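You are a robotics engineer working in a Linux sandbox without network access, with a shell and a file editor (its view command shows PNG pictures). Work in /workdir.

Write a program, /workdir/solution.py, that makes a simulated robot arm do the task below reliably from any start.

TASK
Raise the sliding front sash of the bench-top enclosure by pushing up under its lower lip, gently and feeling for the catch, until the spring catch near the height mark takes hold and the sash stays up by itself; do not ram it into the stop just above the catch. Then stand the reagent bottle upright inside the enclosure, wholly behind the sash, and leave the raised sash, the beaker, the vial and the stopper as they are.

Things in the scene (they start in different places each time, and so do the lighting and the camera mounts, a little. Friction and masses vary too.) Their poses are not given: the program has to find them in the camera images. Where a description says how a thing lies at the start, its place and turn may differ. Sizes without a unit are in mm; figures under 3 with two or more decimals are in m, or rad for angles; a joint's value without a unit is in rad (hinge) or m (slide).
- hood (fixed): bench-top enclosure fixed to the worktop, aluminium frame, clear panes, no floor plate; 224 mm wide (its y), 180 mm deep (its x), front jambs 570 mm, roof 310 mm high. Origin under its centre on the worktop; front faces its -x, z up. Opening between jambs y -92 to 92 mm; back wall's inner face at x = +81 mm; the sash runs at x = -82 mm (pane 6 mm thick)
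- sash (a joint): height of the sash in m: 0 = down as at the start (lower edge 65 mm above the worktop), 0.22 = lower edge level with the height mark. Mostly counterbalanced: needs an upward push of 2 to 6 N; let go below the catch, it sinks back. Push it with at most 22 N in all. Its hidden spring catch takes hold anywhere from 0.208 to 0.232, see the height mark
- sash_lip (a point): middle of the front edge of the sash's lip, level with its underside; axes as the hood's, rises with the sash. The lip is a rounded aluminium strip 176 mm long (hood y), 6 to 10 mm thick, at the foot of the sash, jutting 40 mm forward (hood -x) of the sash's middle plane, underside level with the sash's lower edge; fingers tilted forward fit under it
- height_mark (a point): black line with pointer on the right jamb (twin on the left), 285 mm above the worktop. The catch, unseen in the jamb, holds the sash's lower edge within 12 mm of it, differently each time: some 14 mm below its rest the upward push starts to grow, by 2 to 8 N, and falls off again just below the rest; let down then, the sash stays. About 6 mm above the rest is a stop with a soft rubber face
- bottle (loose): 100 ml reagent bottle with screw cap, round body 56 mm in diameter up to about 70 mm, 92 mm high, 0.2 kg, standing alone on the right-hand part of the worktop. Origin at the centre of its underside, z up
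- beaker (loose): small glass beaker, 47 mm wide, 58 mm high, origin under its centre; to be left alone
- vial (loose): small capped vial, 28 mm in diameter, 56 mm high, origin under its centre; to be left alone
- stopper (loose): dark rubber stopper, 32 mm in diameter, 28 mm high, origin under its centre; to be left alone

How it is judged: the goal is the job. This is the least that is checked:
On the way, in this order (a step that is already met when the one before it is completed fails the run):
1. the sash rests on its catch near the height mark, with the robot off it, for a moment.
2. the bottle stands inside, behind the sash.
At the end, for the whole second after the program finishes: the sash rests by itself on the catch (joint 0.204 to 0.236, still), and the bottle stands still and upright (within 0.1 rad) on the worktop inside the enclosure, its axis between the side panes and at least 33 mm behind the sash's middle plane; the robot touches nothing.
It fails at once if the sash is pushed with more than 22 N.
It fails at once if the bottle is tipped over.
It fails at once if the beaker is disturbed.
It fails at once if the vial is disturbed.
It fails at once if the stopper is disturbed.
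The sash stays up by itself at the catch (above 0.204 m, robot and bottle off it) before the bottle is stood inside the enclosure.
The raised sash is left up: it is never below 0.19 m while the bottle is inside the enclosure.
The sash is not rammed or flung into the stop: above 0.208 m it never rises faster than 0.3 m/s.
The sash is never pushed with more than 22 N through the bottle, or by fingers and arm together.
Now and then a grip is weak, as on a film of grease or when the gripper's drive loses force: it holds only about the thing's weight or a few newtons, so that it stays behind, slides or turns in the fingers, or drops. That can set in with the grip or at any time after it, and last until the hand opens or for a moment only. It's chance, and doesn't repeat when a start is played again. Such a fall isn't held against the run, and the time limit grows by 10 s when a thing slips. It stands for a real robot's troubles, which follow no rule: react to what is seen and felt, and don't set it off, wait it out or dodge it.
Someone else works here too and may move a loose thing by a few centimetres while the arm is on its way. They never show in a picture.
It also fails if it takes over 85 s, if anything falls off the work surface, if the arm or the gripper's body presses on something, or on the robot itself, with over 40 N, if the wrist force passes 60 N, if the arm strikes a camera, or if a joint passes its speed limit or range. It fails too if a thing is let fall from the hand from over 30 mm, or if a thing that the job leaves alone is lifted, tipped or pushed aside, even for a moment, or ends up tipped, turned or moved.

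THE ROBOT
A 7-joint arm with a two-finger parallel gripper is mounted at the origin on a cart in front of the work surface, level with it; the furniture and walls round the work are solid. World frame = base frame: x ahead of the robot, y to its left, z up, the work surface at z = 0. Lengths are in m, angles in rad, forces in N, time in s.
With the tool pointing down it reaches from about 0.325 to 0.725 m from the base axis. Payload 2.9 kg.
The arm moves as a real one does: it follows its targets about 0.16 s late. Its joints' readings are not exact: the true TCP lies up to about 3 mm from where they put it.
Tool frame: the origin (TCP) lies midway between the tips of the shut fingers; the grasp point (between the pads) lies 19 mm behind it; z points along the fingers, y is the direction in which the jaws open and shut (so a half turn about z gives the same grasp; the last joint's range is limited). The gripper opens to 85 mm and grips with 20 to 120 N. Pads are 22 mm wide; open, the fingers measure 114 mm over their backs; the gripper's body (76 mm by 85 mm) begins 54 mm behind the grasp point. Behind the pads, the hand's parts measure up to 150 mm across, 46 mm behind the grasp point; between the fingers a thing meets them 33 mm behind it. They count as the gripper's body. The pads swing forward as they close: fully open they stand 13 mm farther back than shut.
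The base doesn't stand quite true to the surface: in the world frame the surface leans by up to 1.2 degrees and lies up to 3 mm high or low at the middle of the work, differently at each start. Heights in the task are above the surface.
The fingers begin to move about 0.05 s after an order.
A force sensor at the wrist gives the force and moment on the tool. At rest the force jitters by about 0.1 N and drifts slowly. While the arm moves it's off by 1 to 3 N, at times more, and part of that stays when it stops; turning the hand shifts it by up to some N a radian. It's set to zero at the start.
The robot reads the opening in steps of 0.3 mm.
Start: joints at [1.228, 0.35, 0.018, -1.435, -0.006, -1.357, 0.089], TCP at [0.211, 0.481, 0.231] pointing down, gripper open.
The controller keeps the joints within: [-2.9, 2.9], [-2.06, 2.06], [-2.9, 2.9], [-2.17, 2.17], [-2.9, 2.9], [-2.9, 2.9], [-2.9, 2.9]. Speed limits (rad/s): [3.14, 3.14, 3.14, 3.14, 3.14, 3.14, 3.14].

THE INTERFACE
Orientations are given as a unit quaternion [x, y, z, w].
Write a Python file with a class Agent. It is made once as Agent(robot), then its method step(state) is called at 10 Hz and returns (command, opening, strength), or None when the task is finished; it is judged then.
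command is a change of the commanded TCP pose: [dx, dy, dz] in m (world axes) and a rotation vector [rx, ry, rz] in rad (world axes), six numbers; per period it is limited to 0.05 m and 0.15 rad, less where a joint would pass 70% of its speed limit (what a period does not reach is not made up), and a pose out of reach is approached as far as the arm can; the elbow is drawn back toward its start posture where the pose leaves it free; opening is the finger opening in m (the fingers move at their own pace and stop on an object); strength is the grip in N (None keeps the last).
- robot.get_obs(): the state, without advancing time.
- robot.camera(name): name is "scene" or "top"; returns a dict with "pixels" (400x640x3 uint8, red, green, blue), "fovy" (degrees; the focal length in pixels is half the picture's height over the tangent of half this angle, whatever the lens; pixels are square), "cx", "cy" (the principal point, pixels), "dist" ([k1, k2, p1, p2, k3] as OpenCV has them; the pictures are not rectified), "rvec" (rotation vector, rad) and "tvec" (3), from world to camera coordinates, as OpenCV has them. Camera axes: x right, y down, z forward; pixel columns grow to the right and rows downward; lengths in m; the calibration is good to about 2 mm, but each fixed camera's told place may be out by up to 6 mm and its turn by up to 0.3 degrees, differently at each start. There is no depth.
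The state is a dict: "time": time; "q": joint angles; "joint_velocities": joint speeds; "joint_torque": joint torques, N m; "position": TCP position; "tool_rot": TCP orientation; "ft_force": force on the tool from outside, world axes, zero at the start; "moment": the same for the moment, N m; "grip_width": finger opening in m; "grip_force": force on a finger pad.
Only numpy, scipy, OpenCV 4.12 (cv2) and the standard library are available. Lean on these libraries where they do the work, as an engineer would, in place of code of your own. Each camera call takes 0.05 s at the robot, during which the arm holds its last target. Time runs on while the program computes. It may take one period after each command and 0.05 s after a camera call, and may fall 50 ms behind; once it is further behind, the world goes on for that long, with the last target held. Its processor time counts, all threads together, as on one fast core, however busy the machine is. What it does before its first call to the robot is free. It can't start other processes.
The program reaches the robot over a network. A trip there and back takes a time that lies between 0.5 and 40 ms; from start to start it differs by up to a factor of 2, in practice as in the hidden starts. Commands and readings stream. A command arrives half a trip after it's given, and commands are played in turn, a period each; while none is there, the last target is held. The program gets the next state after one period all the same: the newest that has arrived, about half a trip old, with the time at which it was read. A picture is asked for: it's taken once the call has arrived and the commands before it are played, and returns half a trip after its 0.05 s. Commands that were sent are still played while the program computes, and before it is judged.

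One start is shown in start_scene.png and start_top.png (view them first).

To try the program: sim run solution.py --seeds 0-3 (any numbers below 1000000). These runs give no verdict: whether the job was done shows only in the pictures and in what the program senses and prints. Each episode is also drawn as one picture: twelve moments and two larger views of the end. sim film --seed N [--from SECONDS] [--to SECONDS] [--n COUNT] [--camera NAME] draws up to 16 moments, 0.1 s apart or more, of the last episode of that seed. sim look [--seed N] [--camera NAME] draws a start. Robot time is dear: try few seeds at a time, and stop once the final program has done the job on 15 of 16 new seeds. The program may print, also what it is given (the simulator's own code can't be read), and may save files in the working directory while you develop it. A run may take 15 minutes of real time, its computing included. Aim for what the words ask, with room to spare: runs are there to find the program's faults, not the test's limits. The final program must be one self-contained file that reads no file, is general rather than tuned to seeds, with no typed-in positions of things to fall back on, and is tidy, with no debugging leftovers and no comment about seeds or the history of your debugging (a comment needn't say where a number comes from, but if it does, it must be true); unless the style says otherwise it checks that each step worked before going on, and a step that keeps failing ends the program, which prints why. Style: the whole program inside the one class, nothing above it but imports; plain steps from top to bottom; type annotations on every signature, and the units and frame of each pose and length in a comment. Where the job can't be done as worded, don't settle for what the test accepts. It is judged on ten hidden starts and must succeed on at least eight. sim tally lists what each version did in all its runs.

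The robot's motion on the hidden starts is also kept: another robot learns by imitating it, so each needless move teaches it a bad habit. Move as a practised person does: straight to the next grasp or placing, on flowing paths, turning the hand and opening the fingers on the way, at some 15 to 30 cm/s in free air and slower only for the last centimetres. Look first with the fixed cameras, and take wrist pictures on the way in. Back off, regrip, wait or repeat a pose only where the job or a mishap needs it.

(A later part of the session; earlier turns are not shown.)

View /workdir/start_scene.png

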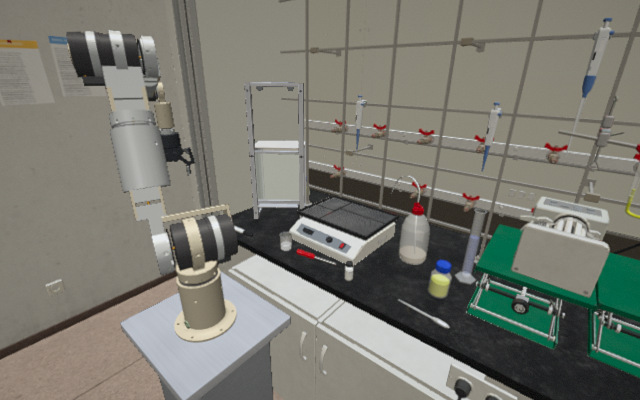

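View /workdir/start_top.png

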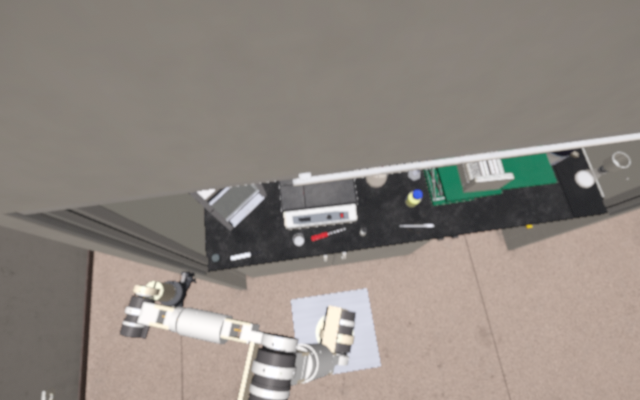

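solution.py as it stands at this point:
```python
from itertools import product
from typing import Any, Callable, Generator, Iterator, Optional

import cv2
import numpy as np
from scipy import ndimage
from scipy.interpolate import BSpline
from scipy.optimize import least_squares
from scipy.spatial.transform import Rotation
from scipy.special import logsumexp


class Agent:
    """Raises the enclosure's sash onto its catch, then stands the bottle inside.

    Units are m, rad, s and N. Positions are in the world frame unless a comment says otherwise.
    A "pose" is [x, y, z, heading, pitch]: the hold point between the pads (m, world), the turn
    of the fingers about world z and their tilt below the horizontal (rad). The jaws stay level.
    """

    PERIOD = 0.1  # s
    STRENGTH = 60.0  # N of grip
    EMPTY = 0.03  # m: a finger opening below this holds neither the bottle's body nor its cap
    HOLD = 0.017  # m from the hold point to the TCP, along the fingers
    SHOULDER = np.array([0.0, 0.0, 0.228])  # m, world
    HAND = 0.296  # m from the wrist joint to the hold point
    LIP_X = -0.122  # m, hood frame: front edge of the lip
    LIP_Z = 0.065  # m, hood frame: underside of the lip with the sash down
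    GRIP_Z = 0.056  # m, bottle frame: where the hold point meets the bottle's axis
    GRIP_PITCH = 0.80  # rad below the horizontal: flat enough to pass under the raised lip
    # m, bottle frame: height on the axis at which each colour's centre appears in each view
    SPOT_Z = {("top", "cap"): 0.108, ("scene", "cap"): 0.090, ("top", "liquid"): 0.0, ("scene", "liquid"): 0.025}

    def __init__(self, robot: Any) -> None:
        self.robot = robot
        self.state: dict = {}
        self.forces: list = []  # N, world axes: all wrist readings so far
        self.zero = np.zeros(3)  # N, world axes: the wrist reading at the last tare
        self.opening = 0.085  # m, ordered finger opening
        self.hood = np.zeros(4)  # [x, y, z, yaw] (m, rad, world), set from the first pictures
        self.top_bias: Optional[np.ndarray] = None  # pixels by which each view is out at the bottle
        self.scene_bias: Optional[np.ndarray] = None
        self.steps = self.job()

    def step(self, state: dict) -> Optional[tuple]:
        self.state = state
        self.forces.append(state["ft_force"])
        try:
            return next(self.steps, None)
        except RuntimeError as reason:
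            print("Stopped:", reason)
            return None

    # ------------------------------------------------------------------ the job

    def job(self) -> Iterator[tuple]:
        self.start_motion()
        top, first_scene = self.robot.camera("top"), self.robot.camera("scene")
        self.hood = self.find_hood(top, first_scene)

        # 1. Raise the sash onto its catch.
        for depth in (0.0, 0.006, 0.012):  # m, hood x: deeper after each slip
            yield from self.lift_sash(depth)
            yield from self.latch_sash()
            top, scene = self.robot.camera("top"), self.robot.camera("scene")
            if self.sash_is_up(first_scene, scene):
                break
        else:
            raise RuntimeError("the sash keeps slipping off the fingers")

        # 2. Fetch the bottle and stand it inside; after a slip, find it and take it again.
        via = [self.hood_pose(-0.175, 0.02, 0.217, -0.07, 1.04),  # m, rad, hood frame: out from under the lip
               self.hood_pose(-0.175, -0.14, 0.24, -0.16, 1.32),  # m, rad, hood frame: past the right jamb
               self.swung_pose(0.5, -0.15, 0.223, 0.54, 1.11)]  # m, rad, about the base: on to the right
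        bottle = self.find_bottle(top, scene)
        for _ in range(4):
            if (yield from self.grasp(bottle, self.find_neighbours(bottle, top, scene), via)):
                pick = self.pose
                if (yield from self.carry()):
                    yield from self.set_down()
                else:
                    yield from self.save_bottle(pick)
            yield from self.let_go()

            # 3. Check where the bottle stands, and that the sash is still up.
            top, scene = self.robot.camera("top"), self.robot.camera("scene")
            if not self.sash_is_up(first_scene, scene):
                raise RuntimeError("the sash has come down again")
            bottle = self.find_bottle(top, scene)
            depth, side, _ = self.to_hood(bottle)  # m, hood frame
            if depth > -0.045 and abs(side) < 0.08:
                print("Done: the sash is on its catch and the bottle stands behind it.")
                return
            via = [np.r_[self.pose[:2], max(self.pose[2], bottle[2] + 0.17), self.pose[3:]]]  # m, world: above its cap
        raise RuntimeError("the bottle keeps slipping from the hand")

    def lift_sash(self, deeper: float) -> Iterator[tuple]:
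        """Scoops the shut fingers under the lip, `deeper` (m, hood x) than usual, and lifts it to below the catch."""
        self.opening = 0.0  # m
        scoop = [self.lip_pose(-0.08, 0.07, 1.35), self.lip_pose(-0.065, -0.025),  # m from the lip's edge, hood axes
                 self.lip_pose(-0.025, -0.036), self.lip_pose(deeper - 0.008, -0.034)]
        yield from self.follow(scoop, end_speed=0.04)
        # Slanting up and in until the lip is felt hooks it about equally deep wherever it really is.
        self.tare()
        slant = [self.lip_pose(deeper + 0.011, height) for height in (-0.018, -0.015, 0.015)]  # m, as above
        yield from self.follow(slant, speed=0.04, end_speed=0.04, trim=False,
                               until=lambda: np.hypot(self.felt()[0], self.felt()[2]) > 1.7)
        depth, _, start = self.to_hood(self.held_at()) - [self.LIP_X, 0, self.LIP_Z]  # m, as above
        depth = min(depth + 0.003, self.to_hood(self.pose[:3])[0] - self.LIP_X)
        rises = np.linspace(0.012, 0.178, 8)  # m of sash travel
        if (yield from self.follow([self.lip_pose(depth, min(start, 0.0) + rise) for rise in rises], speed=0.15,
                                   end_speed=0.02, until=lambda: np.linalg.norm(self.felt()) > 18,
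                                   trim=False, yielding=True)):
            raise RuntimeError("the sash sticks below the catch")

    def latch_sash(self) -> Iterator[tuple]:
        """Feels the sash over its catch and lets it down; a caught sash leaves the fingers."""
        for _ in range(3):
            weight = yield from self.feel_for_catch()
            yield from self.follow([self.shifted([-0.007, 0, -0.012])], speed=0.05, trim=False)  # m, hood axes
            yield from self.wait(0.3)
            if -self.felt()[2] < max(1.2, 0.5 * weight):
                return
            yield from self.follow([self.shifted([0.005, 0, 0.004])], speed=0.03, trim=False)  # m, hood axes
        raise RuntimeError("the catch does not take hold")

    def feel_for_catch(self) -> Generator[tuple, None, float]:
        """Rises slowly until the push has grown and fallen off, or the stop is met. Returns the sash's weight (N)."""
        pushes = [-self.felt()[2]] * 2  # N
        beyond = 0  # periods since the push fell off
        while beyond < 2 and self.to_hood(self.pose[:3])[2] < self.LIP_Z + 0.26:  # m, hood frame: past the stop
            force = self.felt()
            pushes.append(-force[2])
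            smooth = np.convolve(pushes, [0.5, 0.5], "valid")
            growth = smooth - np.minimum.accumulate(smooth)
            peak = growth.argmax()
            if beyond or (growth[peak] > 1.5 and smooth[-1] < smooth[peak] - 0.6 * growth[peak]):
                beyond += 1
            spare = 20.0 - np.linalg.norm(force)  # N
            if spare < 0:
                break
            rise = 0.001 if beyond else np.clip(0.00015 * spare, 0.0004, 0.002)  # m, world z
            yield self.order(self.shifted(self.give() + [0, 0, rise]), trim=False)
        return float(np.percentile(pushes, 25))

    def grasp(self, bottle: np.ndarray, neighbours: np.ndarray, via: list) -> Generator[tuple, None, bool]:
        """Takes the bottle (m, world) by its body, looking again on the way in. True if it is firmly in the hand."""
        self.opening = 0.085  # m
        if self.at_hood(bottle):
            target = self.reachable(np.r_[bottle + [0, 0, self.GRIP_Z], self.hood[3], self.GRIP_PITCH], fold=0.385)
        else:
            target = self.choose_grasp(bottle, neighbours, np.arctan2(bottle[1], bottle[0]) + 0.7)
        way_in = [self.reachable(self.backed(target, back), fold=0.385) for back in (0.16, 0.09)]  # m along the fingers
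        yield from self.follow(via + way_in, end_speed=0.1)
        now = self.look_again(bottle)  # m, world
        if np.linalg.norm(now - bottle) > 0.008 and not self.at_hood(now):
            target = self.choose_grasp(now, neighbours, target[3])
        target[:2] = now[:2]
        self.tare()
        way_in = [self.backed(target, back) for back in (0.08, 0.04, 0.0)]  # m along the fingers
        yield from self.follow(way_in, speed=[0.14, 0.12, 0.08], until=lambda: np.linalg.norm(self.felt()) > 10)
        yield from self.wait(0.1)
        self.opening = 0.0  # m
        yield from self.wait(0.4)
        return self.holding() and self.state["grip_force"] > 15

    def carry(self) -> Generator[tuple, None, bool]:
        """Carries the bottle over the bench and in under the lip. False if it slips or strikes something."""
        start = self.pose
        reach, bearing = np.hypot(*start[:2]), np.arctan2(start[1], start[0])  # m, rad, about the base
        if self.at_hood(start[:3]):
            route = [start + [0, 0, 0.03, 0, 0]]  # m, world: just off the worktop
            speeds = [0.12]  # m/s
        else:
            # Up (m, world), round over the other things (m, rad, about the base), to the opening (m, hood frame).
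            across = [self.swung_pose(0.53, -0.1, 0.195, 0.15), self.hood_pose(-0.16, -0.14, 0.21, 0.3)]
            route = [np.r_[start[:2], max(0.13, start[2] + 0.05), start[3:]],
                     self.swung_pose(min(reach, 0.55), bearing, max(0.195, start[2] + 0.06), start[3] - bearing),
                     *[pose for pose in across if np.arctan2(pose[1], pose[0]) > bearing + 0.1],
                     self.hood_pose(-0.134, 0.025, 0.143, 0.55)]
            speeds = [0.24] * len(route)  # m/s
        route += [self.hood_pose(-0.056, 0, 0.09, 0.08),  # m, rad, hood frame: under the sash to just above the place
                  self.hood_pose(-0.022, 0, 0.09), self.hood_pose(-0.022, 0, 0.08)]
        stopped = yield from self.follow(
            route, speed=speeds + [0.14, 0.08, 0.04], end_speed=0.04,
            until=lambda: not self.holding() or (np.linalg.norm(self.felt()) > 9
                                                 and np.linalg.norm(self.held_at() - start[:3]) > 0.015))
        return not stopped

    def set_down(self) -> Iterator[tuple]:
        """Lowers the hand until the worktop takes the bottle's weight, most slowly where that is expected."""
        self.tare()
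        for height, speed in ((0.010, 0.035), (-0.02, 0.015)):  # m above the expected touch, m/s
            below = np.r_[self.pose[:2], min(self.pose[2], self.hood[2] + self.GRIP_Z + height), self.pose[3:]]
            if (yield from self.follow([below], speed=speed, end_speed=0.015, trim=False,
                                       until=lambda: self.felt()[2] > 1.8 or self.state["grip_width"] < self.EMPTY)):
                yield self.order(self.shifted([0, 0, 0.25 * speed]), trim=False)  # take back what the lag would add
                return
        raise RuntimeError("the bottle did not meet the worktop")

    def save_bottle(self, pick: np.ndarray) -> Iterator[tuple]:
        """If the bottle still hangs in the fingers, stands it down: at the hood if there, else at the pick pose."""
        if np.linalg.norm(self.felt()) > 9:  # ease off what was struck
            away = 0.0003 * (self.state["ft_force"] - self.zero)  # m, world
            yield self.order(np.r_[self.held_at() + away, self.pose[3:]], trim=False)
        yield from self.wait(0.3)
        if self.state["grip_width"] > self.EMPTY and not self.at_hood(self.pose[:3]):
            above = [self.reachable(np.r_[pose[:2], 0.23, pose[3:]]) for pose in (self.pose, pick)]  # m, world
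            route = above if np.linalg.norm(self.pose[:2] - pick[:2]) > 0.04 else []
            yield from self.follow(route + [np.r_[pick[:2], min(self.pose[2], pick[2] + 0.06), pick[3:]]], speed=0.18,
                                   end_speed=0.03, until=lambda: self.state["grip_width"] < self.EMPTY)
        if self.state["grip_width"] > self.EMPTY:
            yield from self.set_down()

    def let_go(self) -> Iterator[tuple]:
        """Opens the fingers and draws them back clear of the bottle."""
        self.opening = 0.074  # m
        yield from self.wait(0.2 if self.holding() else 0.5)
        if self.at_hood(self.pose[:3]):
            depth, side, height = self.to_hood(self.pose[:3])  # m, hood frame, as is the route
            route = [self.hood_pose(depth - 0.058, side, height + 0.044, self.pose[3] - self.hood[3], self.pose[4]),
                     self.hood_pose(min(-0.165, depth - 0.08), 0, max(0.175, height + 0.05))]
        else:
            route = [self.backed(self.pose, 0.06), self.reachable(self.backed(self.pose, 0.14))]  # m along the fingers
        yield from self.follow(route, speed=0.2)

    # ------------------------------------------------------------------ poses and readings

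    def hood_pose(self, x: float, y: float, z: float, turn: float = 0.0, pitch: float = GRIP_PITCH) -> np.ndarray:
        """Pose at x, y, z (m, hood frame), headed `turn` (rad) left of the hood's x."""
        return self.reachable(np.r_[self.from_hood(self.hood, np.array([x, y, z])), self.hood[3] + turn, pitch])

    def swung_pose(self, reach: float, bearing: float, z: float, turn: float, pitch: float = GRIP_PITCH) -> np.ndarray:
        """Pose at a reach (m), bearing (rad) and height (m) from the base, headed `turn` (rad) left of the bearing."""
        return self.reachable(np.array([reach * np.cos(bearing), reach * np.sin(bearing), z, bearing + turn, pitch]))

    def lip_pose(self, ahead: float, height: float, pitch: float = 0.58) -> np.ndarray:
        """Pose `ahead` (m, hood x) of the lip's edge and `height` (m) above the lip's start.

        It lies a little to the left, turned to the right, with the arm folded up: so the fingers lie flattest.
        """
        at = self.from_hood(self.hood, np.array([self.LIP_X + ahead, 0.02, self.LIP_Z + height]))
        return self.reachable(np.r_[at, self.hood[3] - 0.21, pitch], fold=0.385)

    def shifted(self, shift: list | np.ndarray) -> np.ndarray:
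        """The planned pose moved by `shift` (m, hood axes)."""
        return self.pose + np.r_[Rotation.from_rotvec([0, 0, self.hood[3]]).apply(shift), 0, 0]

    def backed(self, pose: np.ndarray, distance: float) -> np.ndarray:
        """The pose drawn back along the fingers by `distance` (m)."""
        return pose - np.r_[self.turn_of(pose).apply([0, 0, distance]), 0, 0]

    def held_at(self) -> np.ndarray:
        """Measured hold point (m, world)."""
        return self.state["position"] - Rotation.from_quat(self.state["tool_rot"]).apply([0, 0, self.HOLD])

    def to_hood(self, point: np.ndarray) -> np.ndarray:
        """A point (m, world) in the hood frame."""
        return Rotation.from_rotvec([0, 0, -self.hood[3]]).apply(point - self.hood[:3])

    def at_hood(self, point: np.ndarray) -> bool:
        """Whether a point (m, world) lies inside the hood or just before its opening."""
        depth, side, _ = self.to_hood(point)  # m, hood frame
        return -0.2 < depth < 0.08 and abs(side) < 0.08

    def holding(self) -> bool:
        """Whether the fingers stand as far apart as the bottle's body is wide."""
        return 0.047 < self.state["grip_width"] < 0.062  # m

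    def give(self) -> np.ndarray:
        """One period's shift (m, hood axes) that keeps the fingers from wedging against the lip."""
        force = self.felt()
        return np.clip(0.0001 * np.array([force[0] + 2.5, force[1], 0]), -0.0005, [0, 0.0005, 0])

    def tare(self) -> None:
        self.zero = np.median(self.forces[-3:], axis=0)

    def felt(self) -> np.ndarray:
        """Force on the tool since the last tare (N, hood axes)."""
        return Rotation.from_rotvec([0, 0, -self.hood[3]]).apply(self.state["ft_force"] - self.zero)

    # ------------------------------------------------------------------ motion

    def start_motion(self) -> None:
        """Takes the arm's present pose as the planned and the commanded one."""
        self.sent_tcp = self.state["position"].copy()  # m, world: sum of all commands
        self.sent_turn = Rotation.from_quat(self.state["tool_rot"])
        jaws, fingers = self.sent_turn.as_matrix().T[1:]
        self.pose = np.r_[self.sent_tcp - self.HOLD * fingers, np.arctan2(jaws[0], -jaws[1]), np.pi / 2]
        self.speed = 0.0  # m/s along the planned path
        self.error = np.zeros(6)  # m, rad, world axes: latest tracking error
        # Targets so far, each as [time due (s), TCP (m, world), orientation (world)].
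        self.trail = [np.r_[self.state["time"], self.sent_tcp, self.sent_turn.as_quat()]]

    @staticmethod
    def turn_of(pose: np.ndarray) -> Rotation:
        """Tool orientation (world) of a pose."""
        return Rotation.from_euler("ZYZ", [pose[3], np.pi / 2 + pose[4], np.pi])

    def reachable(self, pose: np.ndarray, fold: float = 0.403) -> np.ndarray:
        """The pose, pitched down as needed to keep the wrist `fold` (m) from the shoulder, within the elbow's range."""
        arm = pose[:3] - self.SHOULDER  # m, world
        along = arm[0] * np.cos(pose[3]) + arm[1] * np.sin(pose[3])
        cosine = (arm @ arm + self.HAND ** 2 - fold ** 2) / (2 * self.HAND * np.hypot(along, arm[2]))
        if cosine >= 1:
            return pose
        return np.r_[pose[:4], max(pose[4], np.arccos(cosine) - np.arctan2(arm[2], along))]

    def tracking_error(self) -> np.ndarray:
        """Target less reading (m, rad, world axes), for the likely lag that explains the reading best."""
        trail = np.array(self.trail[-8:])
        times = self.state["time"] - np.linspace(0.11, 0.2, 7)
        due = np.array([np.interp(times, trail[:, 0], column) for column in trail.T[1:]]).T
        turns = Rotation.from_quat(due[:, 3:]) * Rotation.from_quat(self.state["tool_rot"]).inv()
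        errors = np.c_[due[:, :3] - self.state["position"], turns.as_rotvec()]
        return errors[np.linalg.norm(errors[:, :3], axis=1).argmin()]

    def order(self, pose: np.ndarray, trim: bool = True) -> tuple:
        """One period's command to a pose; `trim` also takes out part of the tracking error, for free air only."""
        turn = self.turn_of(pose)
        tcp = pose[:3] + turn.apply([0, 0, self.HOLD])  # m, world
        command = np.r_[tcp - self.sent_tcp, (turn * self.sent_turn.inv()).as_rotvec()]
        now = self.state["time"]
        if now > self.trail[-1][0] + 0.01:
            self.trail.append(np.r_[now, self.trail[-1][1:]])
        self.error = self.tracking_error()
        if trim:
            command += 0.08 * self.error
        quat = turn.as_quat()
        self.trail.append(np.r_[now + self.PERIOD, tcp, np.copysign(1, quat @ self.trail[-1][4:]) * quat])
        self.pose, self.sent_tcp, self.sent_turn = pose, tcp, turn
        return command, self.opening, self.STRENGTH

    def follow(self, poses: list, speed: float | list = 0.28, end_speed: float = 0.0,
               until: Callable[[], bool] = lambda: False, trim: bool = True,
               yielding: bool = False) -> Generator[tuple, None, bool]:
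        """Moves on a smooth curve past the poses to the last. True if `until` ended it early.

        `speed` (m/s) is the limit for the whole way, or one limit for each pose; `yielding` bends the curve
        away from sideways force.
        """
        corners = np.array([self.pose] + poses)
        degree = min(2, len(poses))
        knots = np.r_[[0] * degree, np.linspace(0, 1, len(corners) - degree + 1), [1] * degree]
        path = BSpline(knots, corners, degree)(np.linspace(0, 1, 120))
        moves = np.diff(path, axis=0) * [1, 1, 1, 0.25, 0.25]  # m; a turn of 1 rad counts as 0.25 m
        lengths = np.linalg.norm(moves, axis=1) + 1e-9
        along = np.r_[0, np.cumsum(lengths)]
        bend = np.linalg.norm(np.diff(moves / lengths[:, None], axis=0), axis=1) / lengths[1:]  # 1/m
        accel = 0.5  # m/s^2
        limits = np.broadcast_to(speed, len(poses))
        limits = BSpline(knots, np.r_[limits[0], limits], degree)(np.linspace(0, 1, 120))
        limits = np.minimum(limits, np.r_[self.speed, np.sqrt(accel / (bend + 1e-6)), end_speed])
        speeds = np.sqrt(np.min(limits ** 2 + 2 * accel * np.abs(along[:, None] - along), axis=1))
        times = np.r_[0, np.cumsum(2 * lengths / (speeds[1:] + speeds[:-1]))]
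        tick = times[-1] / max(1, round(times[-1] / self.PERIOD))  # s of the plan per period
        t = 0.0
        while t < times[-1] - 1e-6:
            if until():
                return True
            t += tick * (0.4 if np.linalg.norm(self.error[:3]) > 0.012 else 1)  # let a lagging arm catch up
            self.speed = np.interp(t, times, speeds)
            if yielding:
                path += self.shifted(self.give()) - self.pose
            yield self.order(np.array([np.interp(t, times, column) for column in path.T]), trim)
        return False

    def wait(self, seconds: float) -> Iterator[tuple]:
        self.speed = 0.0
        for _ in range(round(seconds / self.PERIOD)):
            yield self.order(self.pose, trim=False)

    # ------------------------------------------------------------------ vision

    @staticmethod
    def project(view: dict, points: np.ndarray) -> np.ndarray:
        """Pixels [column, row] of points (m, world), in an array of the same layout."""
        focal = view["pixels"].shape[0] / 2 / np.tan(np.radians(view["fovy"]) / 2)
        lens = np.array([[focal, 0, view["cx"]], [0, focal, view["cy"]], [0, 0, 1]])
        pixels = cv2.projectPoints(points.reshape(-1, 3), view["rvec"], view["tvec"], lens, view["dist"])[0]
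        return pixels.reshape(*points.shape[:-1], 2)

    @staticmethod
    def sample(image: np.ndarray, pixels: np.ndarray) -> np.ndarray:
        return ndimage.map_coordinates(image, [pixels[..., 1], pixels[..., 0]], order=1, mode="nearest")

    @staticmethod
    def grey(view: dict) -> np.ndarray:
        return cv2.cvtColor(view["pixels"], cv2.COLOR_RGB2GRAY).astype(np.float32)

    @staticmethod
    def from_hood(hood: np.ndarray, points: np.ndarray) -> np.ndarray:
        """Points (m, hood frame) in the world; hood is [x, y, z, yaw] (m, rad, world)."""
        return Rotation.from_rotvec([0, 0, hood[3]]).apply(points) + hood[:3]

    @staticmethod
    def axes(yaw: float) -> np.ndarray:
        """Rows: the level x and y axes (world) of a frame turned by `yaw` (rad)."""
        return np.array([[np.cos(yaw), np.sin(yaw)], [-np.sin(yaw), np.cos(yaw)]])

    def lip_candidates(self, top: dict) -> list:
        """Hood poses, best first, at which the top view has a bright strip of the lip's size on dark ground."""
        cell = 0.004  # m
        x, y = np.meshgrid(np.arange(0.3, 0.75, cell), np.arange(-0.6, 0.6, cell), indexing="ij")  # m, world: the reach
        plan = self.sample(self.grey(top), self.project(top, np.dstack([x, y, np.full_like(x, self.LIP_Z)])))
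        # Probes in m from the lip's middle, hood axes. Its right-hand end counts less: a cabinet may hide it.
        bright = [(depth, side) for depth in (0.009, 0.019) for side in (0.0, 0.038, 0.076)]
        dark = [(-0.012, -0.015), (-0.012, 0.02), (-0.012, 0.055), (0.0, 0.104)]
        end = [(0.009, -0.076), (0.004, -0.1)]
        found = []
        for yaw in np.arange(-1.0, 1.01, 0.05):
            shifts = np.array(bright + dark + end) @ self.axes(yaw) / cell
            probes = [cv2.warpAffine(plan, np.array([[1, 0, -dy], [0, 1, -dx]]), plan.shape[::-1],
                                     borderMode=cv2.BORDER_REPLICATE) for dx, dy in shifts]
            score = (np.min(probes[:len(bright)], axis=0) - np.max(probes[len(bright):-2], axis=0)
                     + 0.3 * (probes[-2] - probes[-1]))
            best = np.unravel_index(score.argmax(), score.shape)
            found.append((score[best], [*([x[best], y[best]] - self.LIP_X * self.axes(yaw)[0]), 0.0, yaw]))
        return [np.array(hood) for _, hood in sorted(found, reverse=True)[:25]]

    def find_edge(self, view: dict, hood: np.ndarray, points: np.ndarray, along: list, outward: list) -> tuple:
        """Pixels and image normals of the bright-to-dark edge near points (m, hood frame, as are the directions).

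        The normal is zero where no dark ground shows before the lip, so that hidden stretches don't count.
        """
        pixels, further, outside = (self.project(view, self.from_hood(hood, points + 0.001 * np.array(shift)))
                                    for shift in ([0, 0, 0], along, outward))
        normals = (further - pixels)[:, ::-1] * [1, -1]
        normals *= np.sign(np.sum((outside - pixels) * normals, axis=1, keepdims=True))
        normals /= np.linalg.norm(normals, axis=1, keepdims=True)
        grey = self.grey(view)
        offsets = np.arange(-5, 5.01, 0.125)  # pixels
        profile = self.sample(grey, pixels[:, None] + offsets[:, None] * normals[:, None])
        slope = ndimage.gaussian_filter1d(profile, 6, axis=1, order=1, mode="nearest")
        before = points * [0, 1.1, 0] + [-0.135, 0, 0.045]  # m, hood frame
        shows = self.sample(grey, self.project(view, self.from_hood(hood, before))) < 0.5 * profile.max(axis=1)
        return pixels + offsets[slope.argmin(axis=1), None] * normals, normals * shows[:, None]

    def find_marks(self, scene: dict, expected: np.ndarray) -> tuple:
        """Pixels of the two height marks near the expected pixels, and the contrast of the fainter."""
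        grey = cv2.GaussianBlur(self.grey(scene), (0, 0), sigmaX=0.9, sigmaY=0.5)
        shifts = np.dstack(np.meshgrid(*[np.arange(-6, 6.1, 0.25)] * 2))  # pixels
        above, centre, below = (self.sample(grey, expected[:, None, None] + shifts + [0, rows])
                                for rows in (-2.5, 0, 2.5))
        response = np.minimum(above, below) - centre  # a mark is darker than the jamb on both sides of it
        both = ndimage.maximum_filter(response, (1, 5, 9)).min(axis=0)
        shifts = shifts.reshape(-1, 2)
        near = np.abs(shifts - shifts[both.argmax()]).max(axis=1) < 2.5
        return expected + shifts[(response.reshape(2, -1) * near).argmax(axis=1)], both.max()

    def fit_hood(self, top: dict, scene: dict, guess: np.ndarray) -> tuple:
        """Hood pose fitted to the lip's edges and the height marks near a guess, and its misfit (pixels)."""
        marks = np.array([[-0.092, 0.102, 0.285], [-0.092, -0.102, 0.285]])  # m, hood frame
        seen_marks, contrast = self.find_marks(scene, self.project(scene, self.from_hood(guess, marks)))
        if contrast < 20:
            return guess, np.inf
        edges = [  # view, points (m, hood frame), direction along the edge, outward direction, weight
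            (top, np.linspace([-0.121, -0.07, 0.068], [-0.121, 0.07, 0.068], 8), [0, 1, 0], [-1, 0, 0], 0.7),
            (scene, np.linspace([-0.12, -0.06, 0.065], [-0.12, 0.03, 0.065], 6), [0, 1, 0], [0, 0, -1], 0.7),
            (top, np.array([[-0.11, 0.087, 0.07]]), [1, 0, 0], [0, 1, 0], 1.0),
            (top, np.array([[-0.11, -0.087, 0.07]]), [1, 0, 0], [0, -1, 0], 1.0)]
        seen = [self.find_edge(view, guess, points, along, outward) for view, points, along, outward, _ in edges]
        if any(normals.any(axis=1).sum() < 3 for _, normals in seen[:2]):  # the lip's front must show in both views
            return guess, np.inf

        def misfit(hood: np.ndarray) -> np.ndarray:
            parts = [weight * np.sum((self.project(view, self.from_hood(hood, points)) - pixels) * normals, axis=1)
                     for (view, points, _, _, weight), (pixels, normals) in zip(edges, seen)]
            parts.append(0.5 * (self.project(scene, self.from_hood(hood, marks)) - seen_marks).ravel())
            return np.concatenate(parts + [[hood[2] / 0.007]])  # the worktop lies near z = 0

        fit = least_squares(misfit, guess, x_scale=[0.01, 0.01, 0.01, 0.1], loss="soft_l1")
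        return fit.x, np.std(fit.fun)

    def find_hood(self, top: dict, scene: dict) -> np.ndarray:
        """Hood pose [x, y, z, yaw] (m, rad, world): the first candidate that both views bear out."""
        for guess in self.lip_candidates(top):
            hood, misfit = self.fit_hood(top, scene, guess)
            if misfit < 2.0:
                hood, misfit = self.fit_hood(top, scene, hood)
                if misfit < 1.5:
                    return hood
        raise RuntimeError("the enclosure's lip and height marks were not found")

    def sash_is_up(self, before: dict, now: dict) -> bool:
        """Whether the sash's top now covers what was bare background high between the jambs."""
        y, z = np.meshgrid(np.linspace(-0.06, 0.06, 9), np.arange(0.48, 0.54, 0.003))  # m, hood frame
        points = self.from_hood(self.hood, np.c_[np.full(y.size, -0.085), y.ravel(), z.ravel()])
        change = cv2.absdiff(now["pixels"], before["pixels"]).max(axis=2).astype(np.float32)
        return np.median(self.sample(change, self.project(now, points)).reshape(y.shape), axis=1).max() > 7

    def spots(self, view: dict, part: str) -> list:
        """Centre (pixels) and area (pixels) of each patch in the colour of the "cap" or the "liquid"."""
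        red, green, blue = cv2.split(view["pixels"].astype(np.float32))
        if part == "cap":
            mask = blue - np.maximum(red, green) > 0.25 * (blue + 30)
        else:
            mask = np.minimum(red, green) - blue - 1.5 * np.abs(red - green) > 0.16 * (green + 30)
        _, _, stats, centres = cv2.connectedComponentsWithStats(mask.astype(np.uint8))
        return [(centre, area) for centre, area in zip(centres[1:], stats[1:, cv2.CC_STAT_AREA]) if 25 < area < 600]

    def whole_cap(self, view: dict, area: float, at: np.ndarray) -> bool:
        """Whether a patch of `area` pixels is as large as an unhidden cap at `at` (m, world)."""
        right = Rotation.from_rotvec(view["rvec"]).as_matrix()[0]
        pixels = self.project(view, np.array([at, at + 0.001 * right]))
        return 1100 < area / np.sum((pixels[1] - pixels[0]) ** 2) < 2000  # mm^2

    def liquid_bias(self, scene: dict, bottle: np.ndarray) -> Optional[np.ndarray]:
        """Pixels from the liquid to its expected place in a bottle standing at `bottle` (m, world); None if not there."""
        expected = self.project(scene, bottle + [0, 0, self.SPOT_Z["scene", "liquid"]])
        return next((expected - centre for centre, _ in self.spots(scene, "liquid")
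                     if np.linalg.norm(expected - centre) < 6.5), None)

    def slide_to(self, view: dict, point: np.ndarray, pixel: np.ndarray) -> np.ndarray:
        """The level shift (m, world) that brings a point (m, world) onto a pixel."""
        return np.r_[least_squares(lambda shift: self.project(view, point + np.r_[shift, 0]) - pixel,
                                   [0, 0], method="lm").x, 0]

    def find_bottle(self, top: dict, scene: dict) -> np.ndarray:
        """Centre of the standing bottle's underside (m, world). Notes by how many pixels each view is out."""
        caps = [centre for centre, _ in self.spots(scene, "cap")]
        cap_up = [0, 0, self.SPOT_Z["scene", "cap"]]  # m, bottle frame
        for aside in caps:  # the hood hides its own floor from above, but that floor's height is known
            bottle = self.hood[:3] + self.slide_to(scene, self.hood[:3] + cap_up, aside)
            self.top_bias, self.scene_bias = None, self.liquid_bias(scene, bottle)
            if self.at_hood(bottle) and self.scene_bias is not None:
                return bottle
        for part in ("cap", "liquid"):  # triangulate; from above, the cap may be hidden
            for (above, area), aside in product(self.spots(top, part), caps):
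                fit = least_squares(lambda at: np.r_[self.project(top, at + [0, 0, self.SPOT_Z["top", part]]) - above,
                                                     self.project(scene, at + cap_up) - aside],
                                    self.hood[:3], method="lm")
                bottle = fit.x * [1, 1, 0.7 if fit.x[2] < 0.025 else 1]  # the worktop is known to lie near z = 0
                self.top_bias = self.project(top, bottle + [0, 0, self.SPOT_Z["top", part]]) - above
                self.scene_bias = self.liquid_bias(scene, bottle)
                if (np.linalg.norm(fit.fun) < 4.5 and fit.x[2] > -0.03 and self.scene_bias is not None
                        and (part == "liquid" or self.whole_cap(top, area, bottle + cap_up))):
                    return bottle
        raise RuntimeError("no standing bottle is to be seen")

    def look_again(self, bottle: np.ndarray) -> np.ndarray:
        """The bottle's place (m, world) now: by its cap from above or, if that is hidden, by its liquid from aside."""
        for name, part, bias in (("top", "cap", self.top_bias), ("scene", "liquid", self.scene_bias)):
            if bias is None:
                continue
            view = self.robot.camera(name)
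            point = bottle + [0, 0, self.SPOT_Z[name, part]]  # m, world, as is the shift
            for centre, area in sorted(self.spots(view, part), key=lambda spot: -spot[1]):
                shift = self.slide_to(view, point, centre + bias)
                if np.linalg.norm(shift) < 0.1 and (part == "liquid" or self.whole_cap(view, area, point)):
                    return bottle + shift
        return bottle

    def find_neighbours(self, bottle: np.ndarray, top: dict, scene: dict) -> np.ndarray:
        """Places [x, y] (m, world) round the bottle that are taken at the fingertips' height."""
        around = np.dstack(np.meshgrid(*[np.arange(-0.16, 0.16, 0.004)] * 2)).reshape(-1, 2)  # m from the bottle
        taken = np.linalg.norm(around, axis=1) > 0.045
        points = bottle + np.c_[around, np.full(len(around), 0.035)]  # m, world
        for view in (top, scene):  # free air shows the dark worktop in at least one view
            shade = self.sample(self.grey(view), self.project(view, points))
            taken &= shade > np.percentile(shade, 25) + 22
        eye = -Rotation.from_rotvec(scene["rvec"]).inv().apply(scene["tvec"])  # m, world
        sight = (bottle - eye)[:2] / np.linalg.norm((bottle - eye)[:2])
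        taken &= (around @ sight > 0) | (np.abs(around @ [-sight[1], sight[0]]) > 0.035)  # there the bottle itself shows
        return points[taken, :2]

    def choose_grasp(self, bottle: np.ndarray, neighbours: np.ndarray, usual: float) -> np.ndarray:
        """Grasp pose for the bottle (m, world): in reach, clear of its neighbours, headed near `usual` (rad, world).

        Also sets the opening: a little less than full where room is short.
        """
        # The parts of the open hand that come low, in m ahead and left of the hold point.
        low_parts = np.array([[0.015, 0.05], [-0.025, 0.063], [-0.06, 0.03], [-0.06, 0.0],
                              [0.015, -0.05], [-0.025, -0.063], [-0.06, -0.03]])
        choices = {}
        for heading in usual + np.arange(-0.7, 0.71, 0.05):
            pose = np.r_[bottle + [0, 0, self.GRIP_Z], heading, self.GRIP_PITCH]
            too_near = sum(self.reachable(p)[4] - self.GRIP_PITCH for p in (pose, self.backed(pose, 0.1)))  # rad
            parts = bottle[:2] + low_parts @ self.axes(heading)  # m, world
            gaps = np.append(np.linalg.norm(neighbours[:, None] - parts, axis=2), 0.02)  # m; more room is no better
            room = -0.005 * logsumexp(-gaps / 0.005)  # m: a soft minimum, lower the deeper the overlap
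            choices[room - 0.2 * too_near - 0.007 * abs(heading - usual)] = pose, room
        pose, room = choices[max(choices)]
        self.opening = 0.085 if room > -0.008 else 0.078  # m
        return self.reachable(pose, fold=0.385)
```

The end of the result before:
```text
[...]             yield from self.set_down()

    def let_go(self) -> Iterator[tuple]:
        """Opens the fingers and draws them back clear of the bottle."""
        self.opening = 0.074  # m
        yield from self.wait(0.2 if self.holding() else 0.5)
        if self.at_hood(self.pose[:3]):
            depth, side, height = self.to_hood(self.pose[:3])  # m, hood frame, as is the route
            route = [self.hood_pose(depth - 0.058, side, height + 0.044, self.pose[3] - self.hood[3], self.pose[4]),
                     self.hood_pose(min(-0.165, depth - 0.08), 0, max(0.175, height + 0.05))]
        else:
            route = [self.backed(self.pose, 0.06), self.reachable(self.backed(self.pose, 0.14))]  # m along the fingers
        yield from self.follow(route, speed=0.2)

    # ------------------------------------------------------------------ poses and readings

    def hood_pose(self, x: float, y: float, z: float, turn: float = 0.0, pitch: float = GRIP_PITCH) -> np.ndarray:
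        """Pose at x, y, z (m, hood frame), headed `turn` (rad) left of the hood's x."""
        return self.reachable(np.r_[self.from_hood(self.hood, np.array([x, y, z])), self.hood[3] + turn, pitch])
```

```bash
cd /workdir; python3 - <<'E'
s=open('solution.py').read()
s=s.replace('"""Pixels from the liquid to its expected place in a bottle standing at `bottle` (m, world); None if not there."""','"""Pixels from the liquid to its expected place in a bottle standing at `bottle` (m, world); None if absent."""')
s=s.replace('# there the bottle itself shows','# the bottle shows there')
open('solution.py','w').write(s)
E
awk 'length>120' solution.py; grep -n -i -E 'dbg|seed' solution.py; sim run solution.py --seeds 100-103
```

```text
seed 100: ran (24.73 s, 0.07 s of it while the program computed)
  peaks (forces smoothed over 0.04 s; joint_speed as a share of its limit): {'wrist_N': 14.74, 'joint_speed': 0.38}
  printed:
    Done: the sash is on its catch and the bottle stands behind it.
seed 101: ran (24.22 s, 0.06 s of it while the program computed)
  peaks (forces smoothed over 0.04 s; joint_speed as a share of its limit): {'wrist_N': 14.0, 'joint_speed': 0.36}
  printed:
    Done: the sash is on its catch and the bottle stands behind it.
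seed 102: ran (23.74 s, 0.07 s of it while the program computed)
  peaks (forces smoothed over 0.04 s; joint_speed as a share of its limit): {'wrist_N': 13.79, 'joint_speed': 0.4}; upsets: ['bottle was moved 26 mm at 11.9 s']
  printed:
    Done: the sash is on its catch and the bottle stands behind it.
seed 103: ran (22.92 s, 0.07 s of it while the program computed)
  peaks (forces smoothed over 0.04 s; joint_speed as a share of its limit): {'wrist_N': 13.75, 'joint_speed': 0.51}; upsets: ['bottle was moved 18 mm at 10.8 s']
  printed:
    Done: the sash is on its catch and the bottle stands behind it.
seed 100 drawn, picture: /workdir/pics/film_56_100.png
seed 101 drawn, picture: /workdir/pics/film_56_101.png
seed 102 drawn, picture: /workdir/pics/film_56_102.png
seed 103 drawn, picture: /workdir/pics/film_56_103.png
4 run
```

View /workdir/pics/film_56_100.png

View /workdir/pics/film_56_102.png

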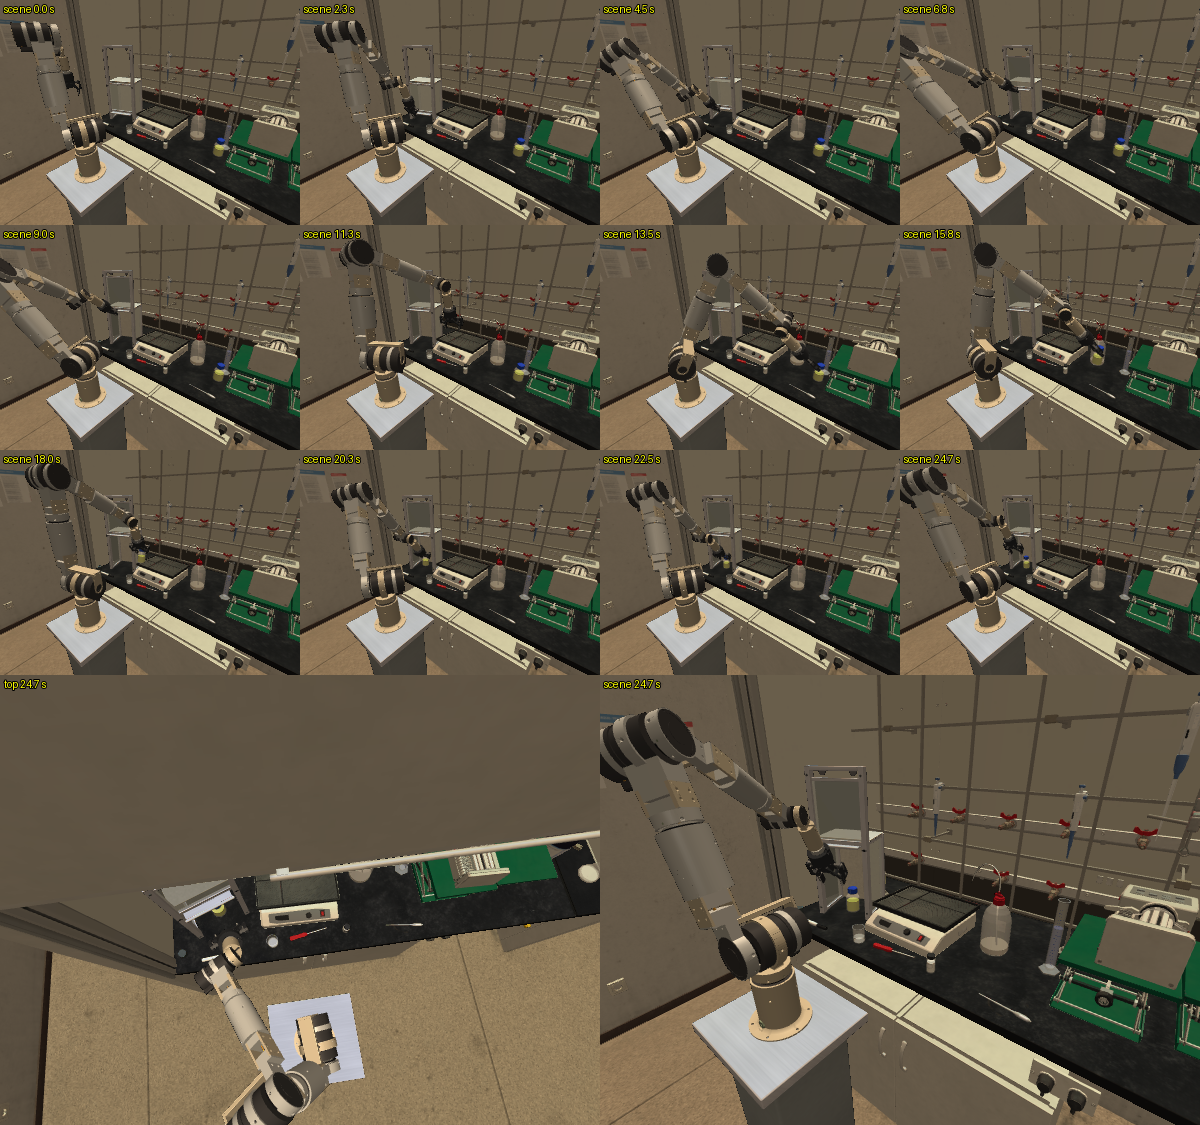

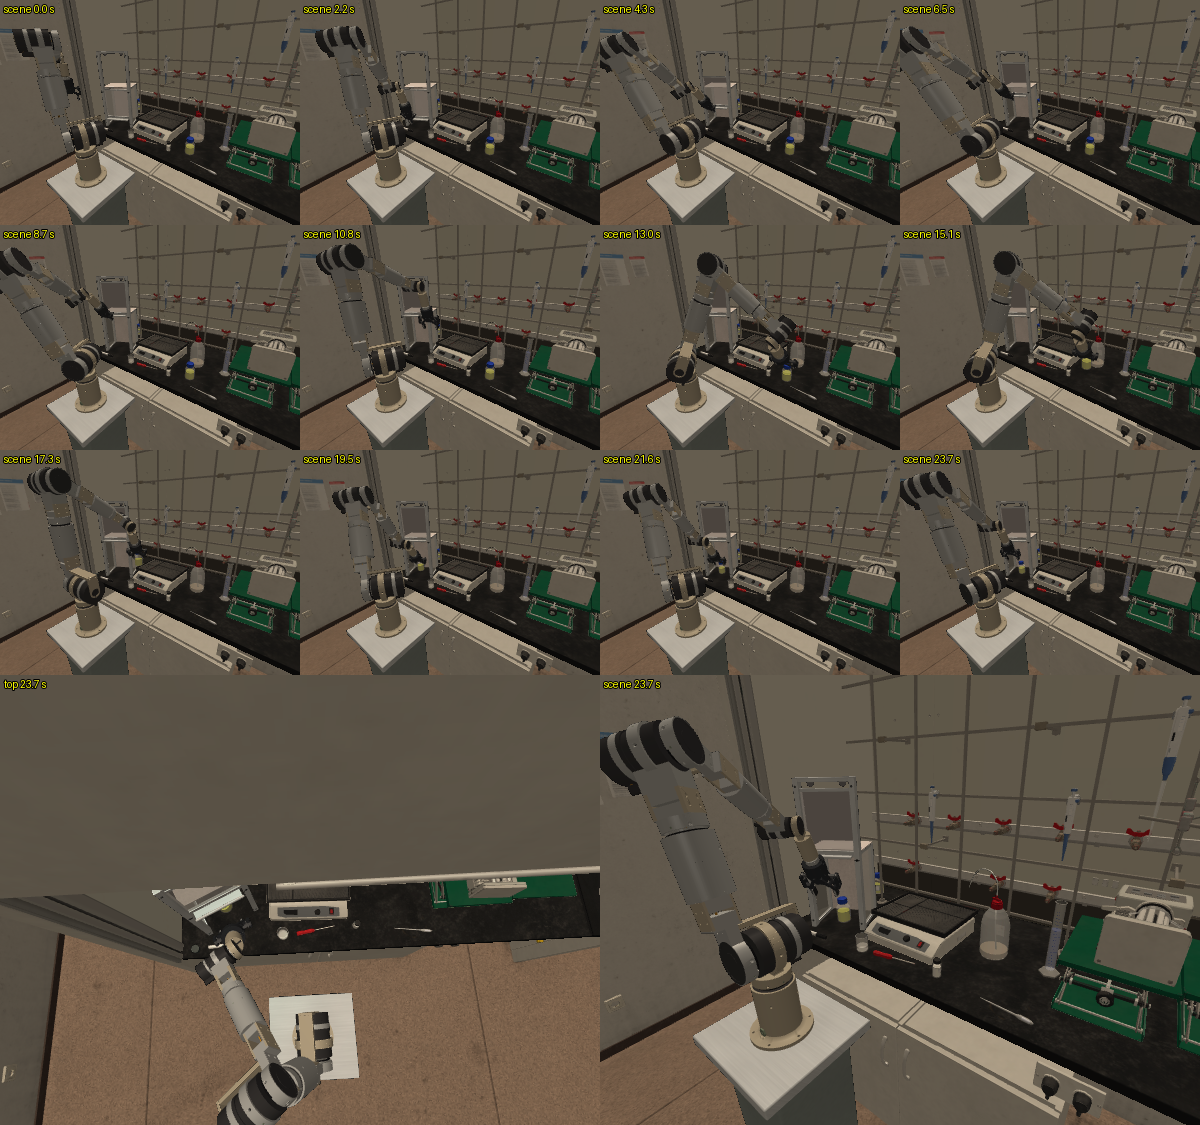

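```bash
cd /workdir; sim run solution.py --seeds 104-109
```

```text
seed 104: ran (23.58 s, 0.12 s of it while the program computed)
  peaks (forces smoothed over 0.04 s; joint_speed as a share of its limit): {'wrist_N': 13.63, 'joint_speed': 0.54}
  printed:
    Done: the sash is on its catch and the bottle stands behind it.
seed 105: ran (24.45 s, 0.09 s of it while the program computed)
  peaks (forces smoothed over 0.04 s; joint_speed as a share of its limit): {'wrist_N': 13.74, 'joint_speed': 0.42}; upsets: ['bottle was moved 29 mm at 12.2 s']
  printed:
    Done: the sash is on its catch and the bottle stands behind it.
seed 106: ran (22.23 s, 0.07 s of it while the program computed)
  peaks (forces smoothed over 0.04 s; joint_speed as a share of its limit): {'wrist_N': 13.06, 'joint_speed': 0.46}
  printed:
    Done: the sash is on its catch and the bottle stands behind it.
seed 107: ran (24.23 s, 0.07 s of it while the program computed)
  peaks (forces smoothed over 0.04 s; joint_speed as a share of its limit): {'wrist_N': 15.66, 'joint_speed': 0.36}
  printed:
    Done: the sash is on its catch and the bottle stands behind it.
seed 108: ran (23.76 s)
  peaks (forces smoothed over 0.04 s; joint_speed as a share of its limit): {'wrist_N': 13.36, 'joint_speed': 0.47}; upsets: ['bottle was moved 27 mm at 11.2 s']
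  printed:
    Done: the sash is on its catch and the bottle stands behind it.
seed 109: ran (22.98 s, 0.12 s of it while the program computed)
  peaks (forces smoothed over 0.04 s; joint_speed as a share of its limit): {'wrist_N': 13.66, 'joint_speed': 0.38}
  printed:
    Done: the sash is on its catch and the bottle stands behind it.
seed 104 drawn, picture: /workdir/pics/film_62_104.png
seed 105 drawn, picture: /workdir/pics/film_62_105.png
seed 106 drawn, picture: /workdir/pics/film_62_106.png
seed 107 drawn, picture: /workdir/pics/film_62_107.png
seed 108 drawn, picture: /workdir/pics/film_62_108.png
seed 109 drawn, picture: /workdir/pics/film_62_109.png
6 run
```

```bash
cd /workdir; sim run solution.py --seeds 110-115
```

```text
seed 110: ran (22.97 s)
  peaks (forces smoothed over 0.04 s; joint_speed as a share of its limit): {'wrist_N': 13.24, 'joint_speed': 0.37}
  printed:
    Done: the sash is on its catch and the bottle stands behind it.
seed 111: ran (23.56 s)
  peaks (forces smoothed over 0.04 s; joint_speed as a share of its limit): {'wrist_N': 14.38, 'joint_speed': 0.56}
  printed:
    Done: the sash is on its catch and the bottle stands behind it.
seed 112: ran (23.46 s)
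  peaks (forces smoothed over 0.04 s; joint_speed as a share of its limit): {'wrist_N': 13.05, 'joint_speed': 0.52}
  printed:
    Done: the sash is on its catch and the bottle stands behind it.
seed 113: ran (22.86 s)
  peaks (forces smoothed over 0.04 s; joint_speed as a share of its limit): {'wrist_N': 14.12, 'joint_speed': 0.44}
  printed:
    Done: the sash is on its catch and the bottle stands behind it.
seed 114: ran (23.07 s, 0.11 s of it while the program computed)
  peaks (forces smoothed over 0.04 s; joint_speed as a share of its limit): {'wrist_N': 13.51, 'joint_speed': 0.38}
  printed:
    Done: the sash is on its catch and the bottle stands behind it.
seed 115: ran (24.06 s)
  peaks (forces smoothed over 0.04 s; joint_speed as a share of its limit): {'wrist_N': 13.41, 'joint_speed': 0.35}
  printed:
    Done: the sash is on its catch and the bottle stands behind it.
seed 110 drawn, picture: /workdir/pics/film_68_110.png
seed 111 drawn, picture: /workdir/pics/film_68_111.png
seed 112 drawn, picture: /workdir/pics/film_68_112.png
seed 113 drawn, picture: /workdir/pics/film_68_113.png
seed 114 drawn, picture: /workdir/pics/film_68_114.png
seed 115 drawn, picture: /workdir/pics/film_68_115.png
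6 run
```

```bash
cd /workdir; python3 - <<'E'
import cv2,glob,numpy as np
T=[]
for s in range(100,116):
    im=cv2.imread(glob.glob(f'pics/film_*_{s}.png')[0])
    c=cv2.resize(im[745:1005,750:990],None,fx=1.5,fy=1.5,interpolation=cv2.INTER_CUBIC)
    c=cv2.convertScaleAbs(c,alpha=1.4)
    cv2.putText(c,str(s),(5,22),0,.7,(0,255,255),2);T.append(c)
cv2.imwrite('dev/ends.png',np.vstack([np.hstack(T[i:i+4]) for i in range(0,16,4)]))
E
sim tally
```

View /workdir/dev/ends.png

```text
versions 1-3: 17 runs
version 4, dev/logged.py: 1 runs, on seeds 11; peak wrist force 26 N, highest fall 0 mm, largest shift of a thing to be left alone 0 mm
version 5, dev/logged.py: 1 runs, on seeds 0; peak wrist force 18 N, highest fall 0 mm, largest shift of a thing to be left alone 0 mm
version 6, dev/logged.py: 4 runs, on seeds 11,13-15; peak wrist force 22 N, highest fall 0 mm, largest shift of a thing to be left alone 0 mm
version 7, dev/logged.py: 8 runs, on seeds 0-7; peak wrist force 68 N, highest fall 0 mm, largest shift of a thing to be left alone 0 mm
version 8, dev/logged.py: 1 runs, on seeds 6; peak wrist force 14 N, highest fall 0 mm, largest shift of a thing to be left alone 0 mm
version 9, dev/logged.py: 8 runs, on seeds 16-23; peak wrist force 17 N, highest fall 0 mm, largest shift of a thing to be left alone 0 mm
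version 10, dev/logged.py: 8 runs, on seeds 19,23-29; peak wrist force 15 N, highest fall 0 mm, largest shift of a thing to be left alone 0 mm
version 11, dev/injected.py: 1 runs, on seeds 4; peak wrist force 13 N, highest fall 0 mm, largest shift of a thing to be left alone 0 mm
version 12, dev/injected.py: 1 runs, on seeds 1; peak wrist force 14 N, highest fall 21 mm, largest shift of a thing to be left alone 0 mm
version 13, dev/injected.py: 1 runs, on seeds 5; peak wrist force 13 N, highest fall 24 mm, largest shift of a thing to be left alone 0 mm
version 14, dev/injected.py: 1 runs, on seeds 7; peak wrist force 13 N, highest fall 55 mm, largest shift of a thing to be left alone 0 mm
version 15, solution.py as it stands: 16 runs, on seeds 100-115; peak wrist force 16 N, highest fall 0 mm, largest shift of a thing to be left alone 0 mm
```

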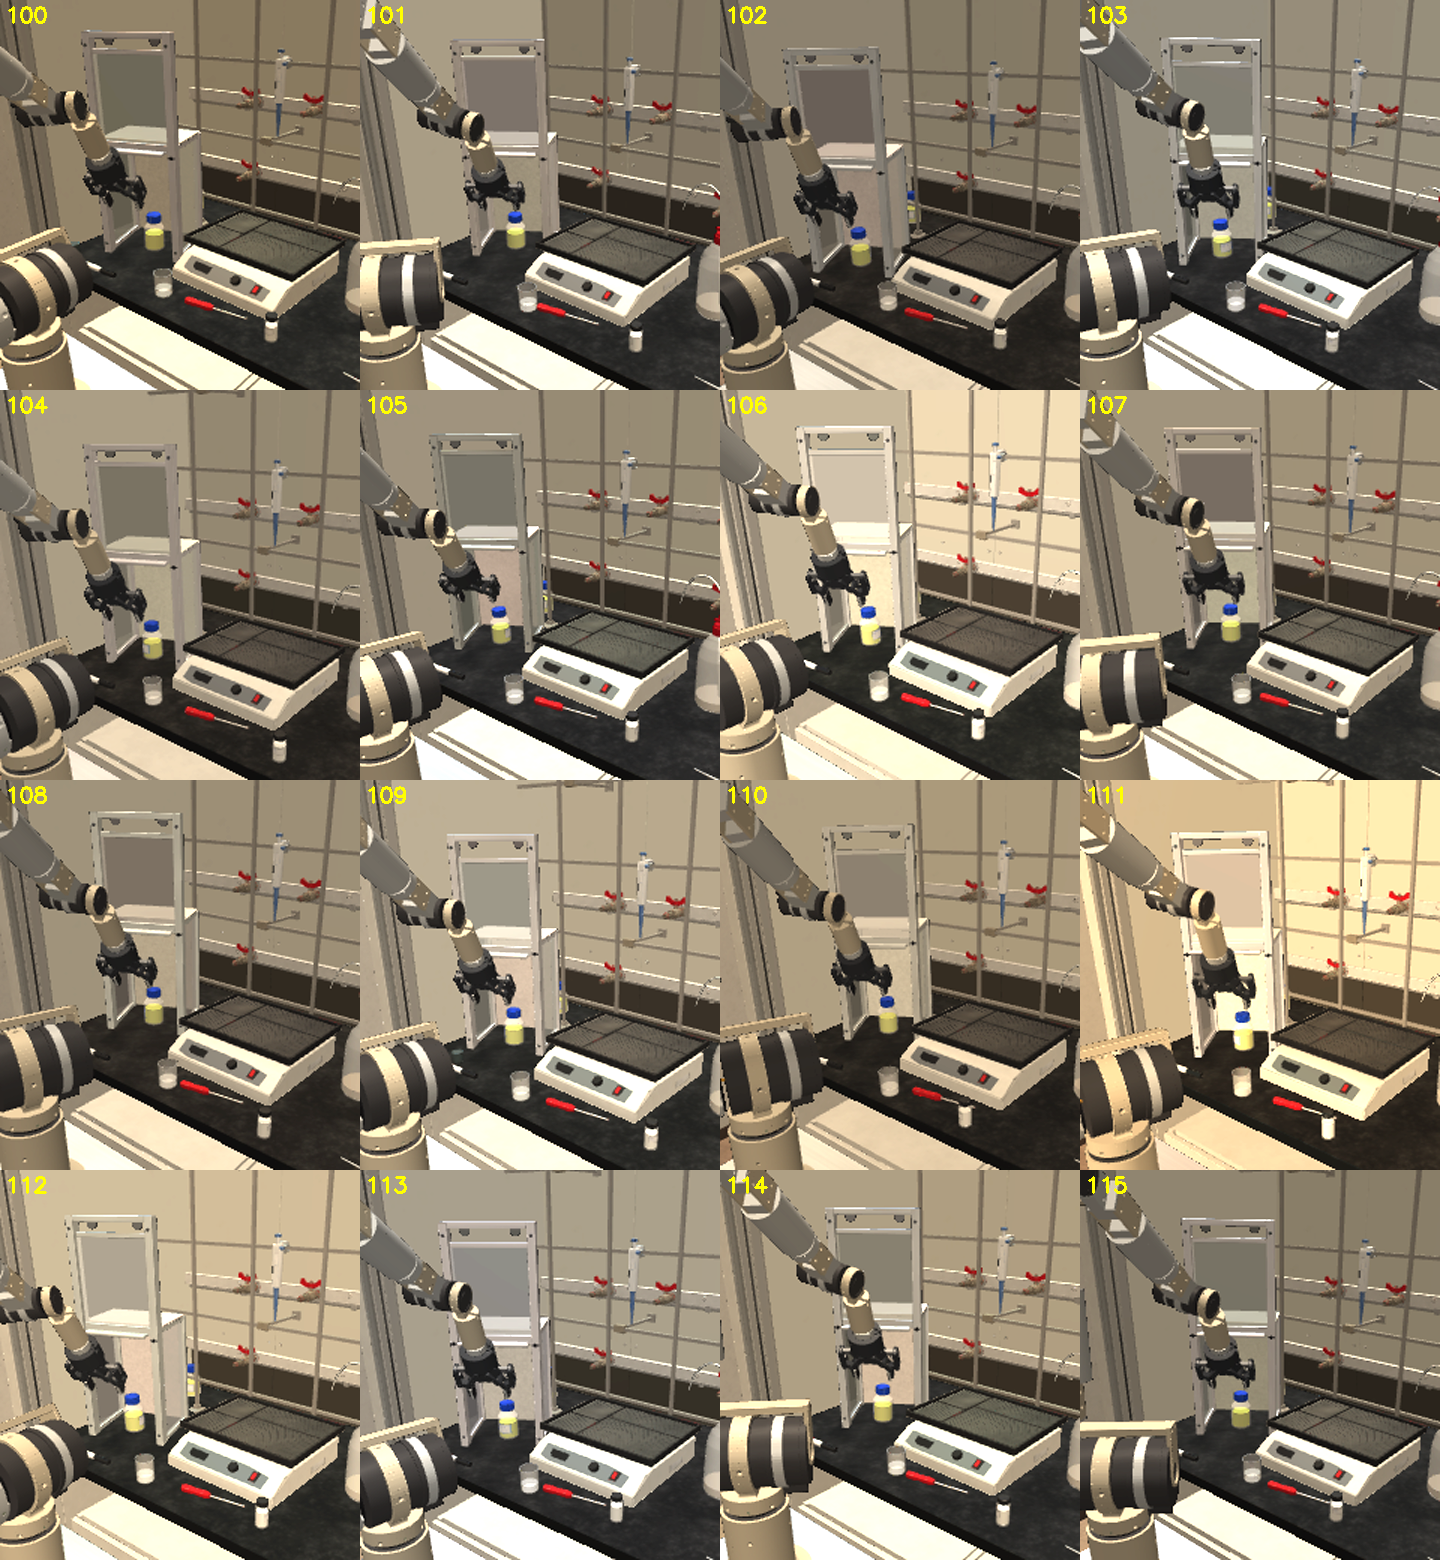

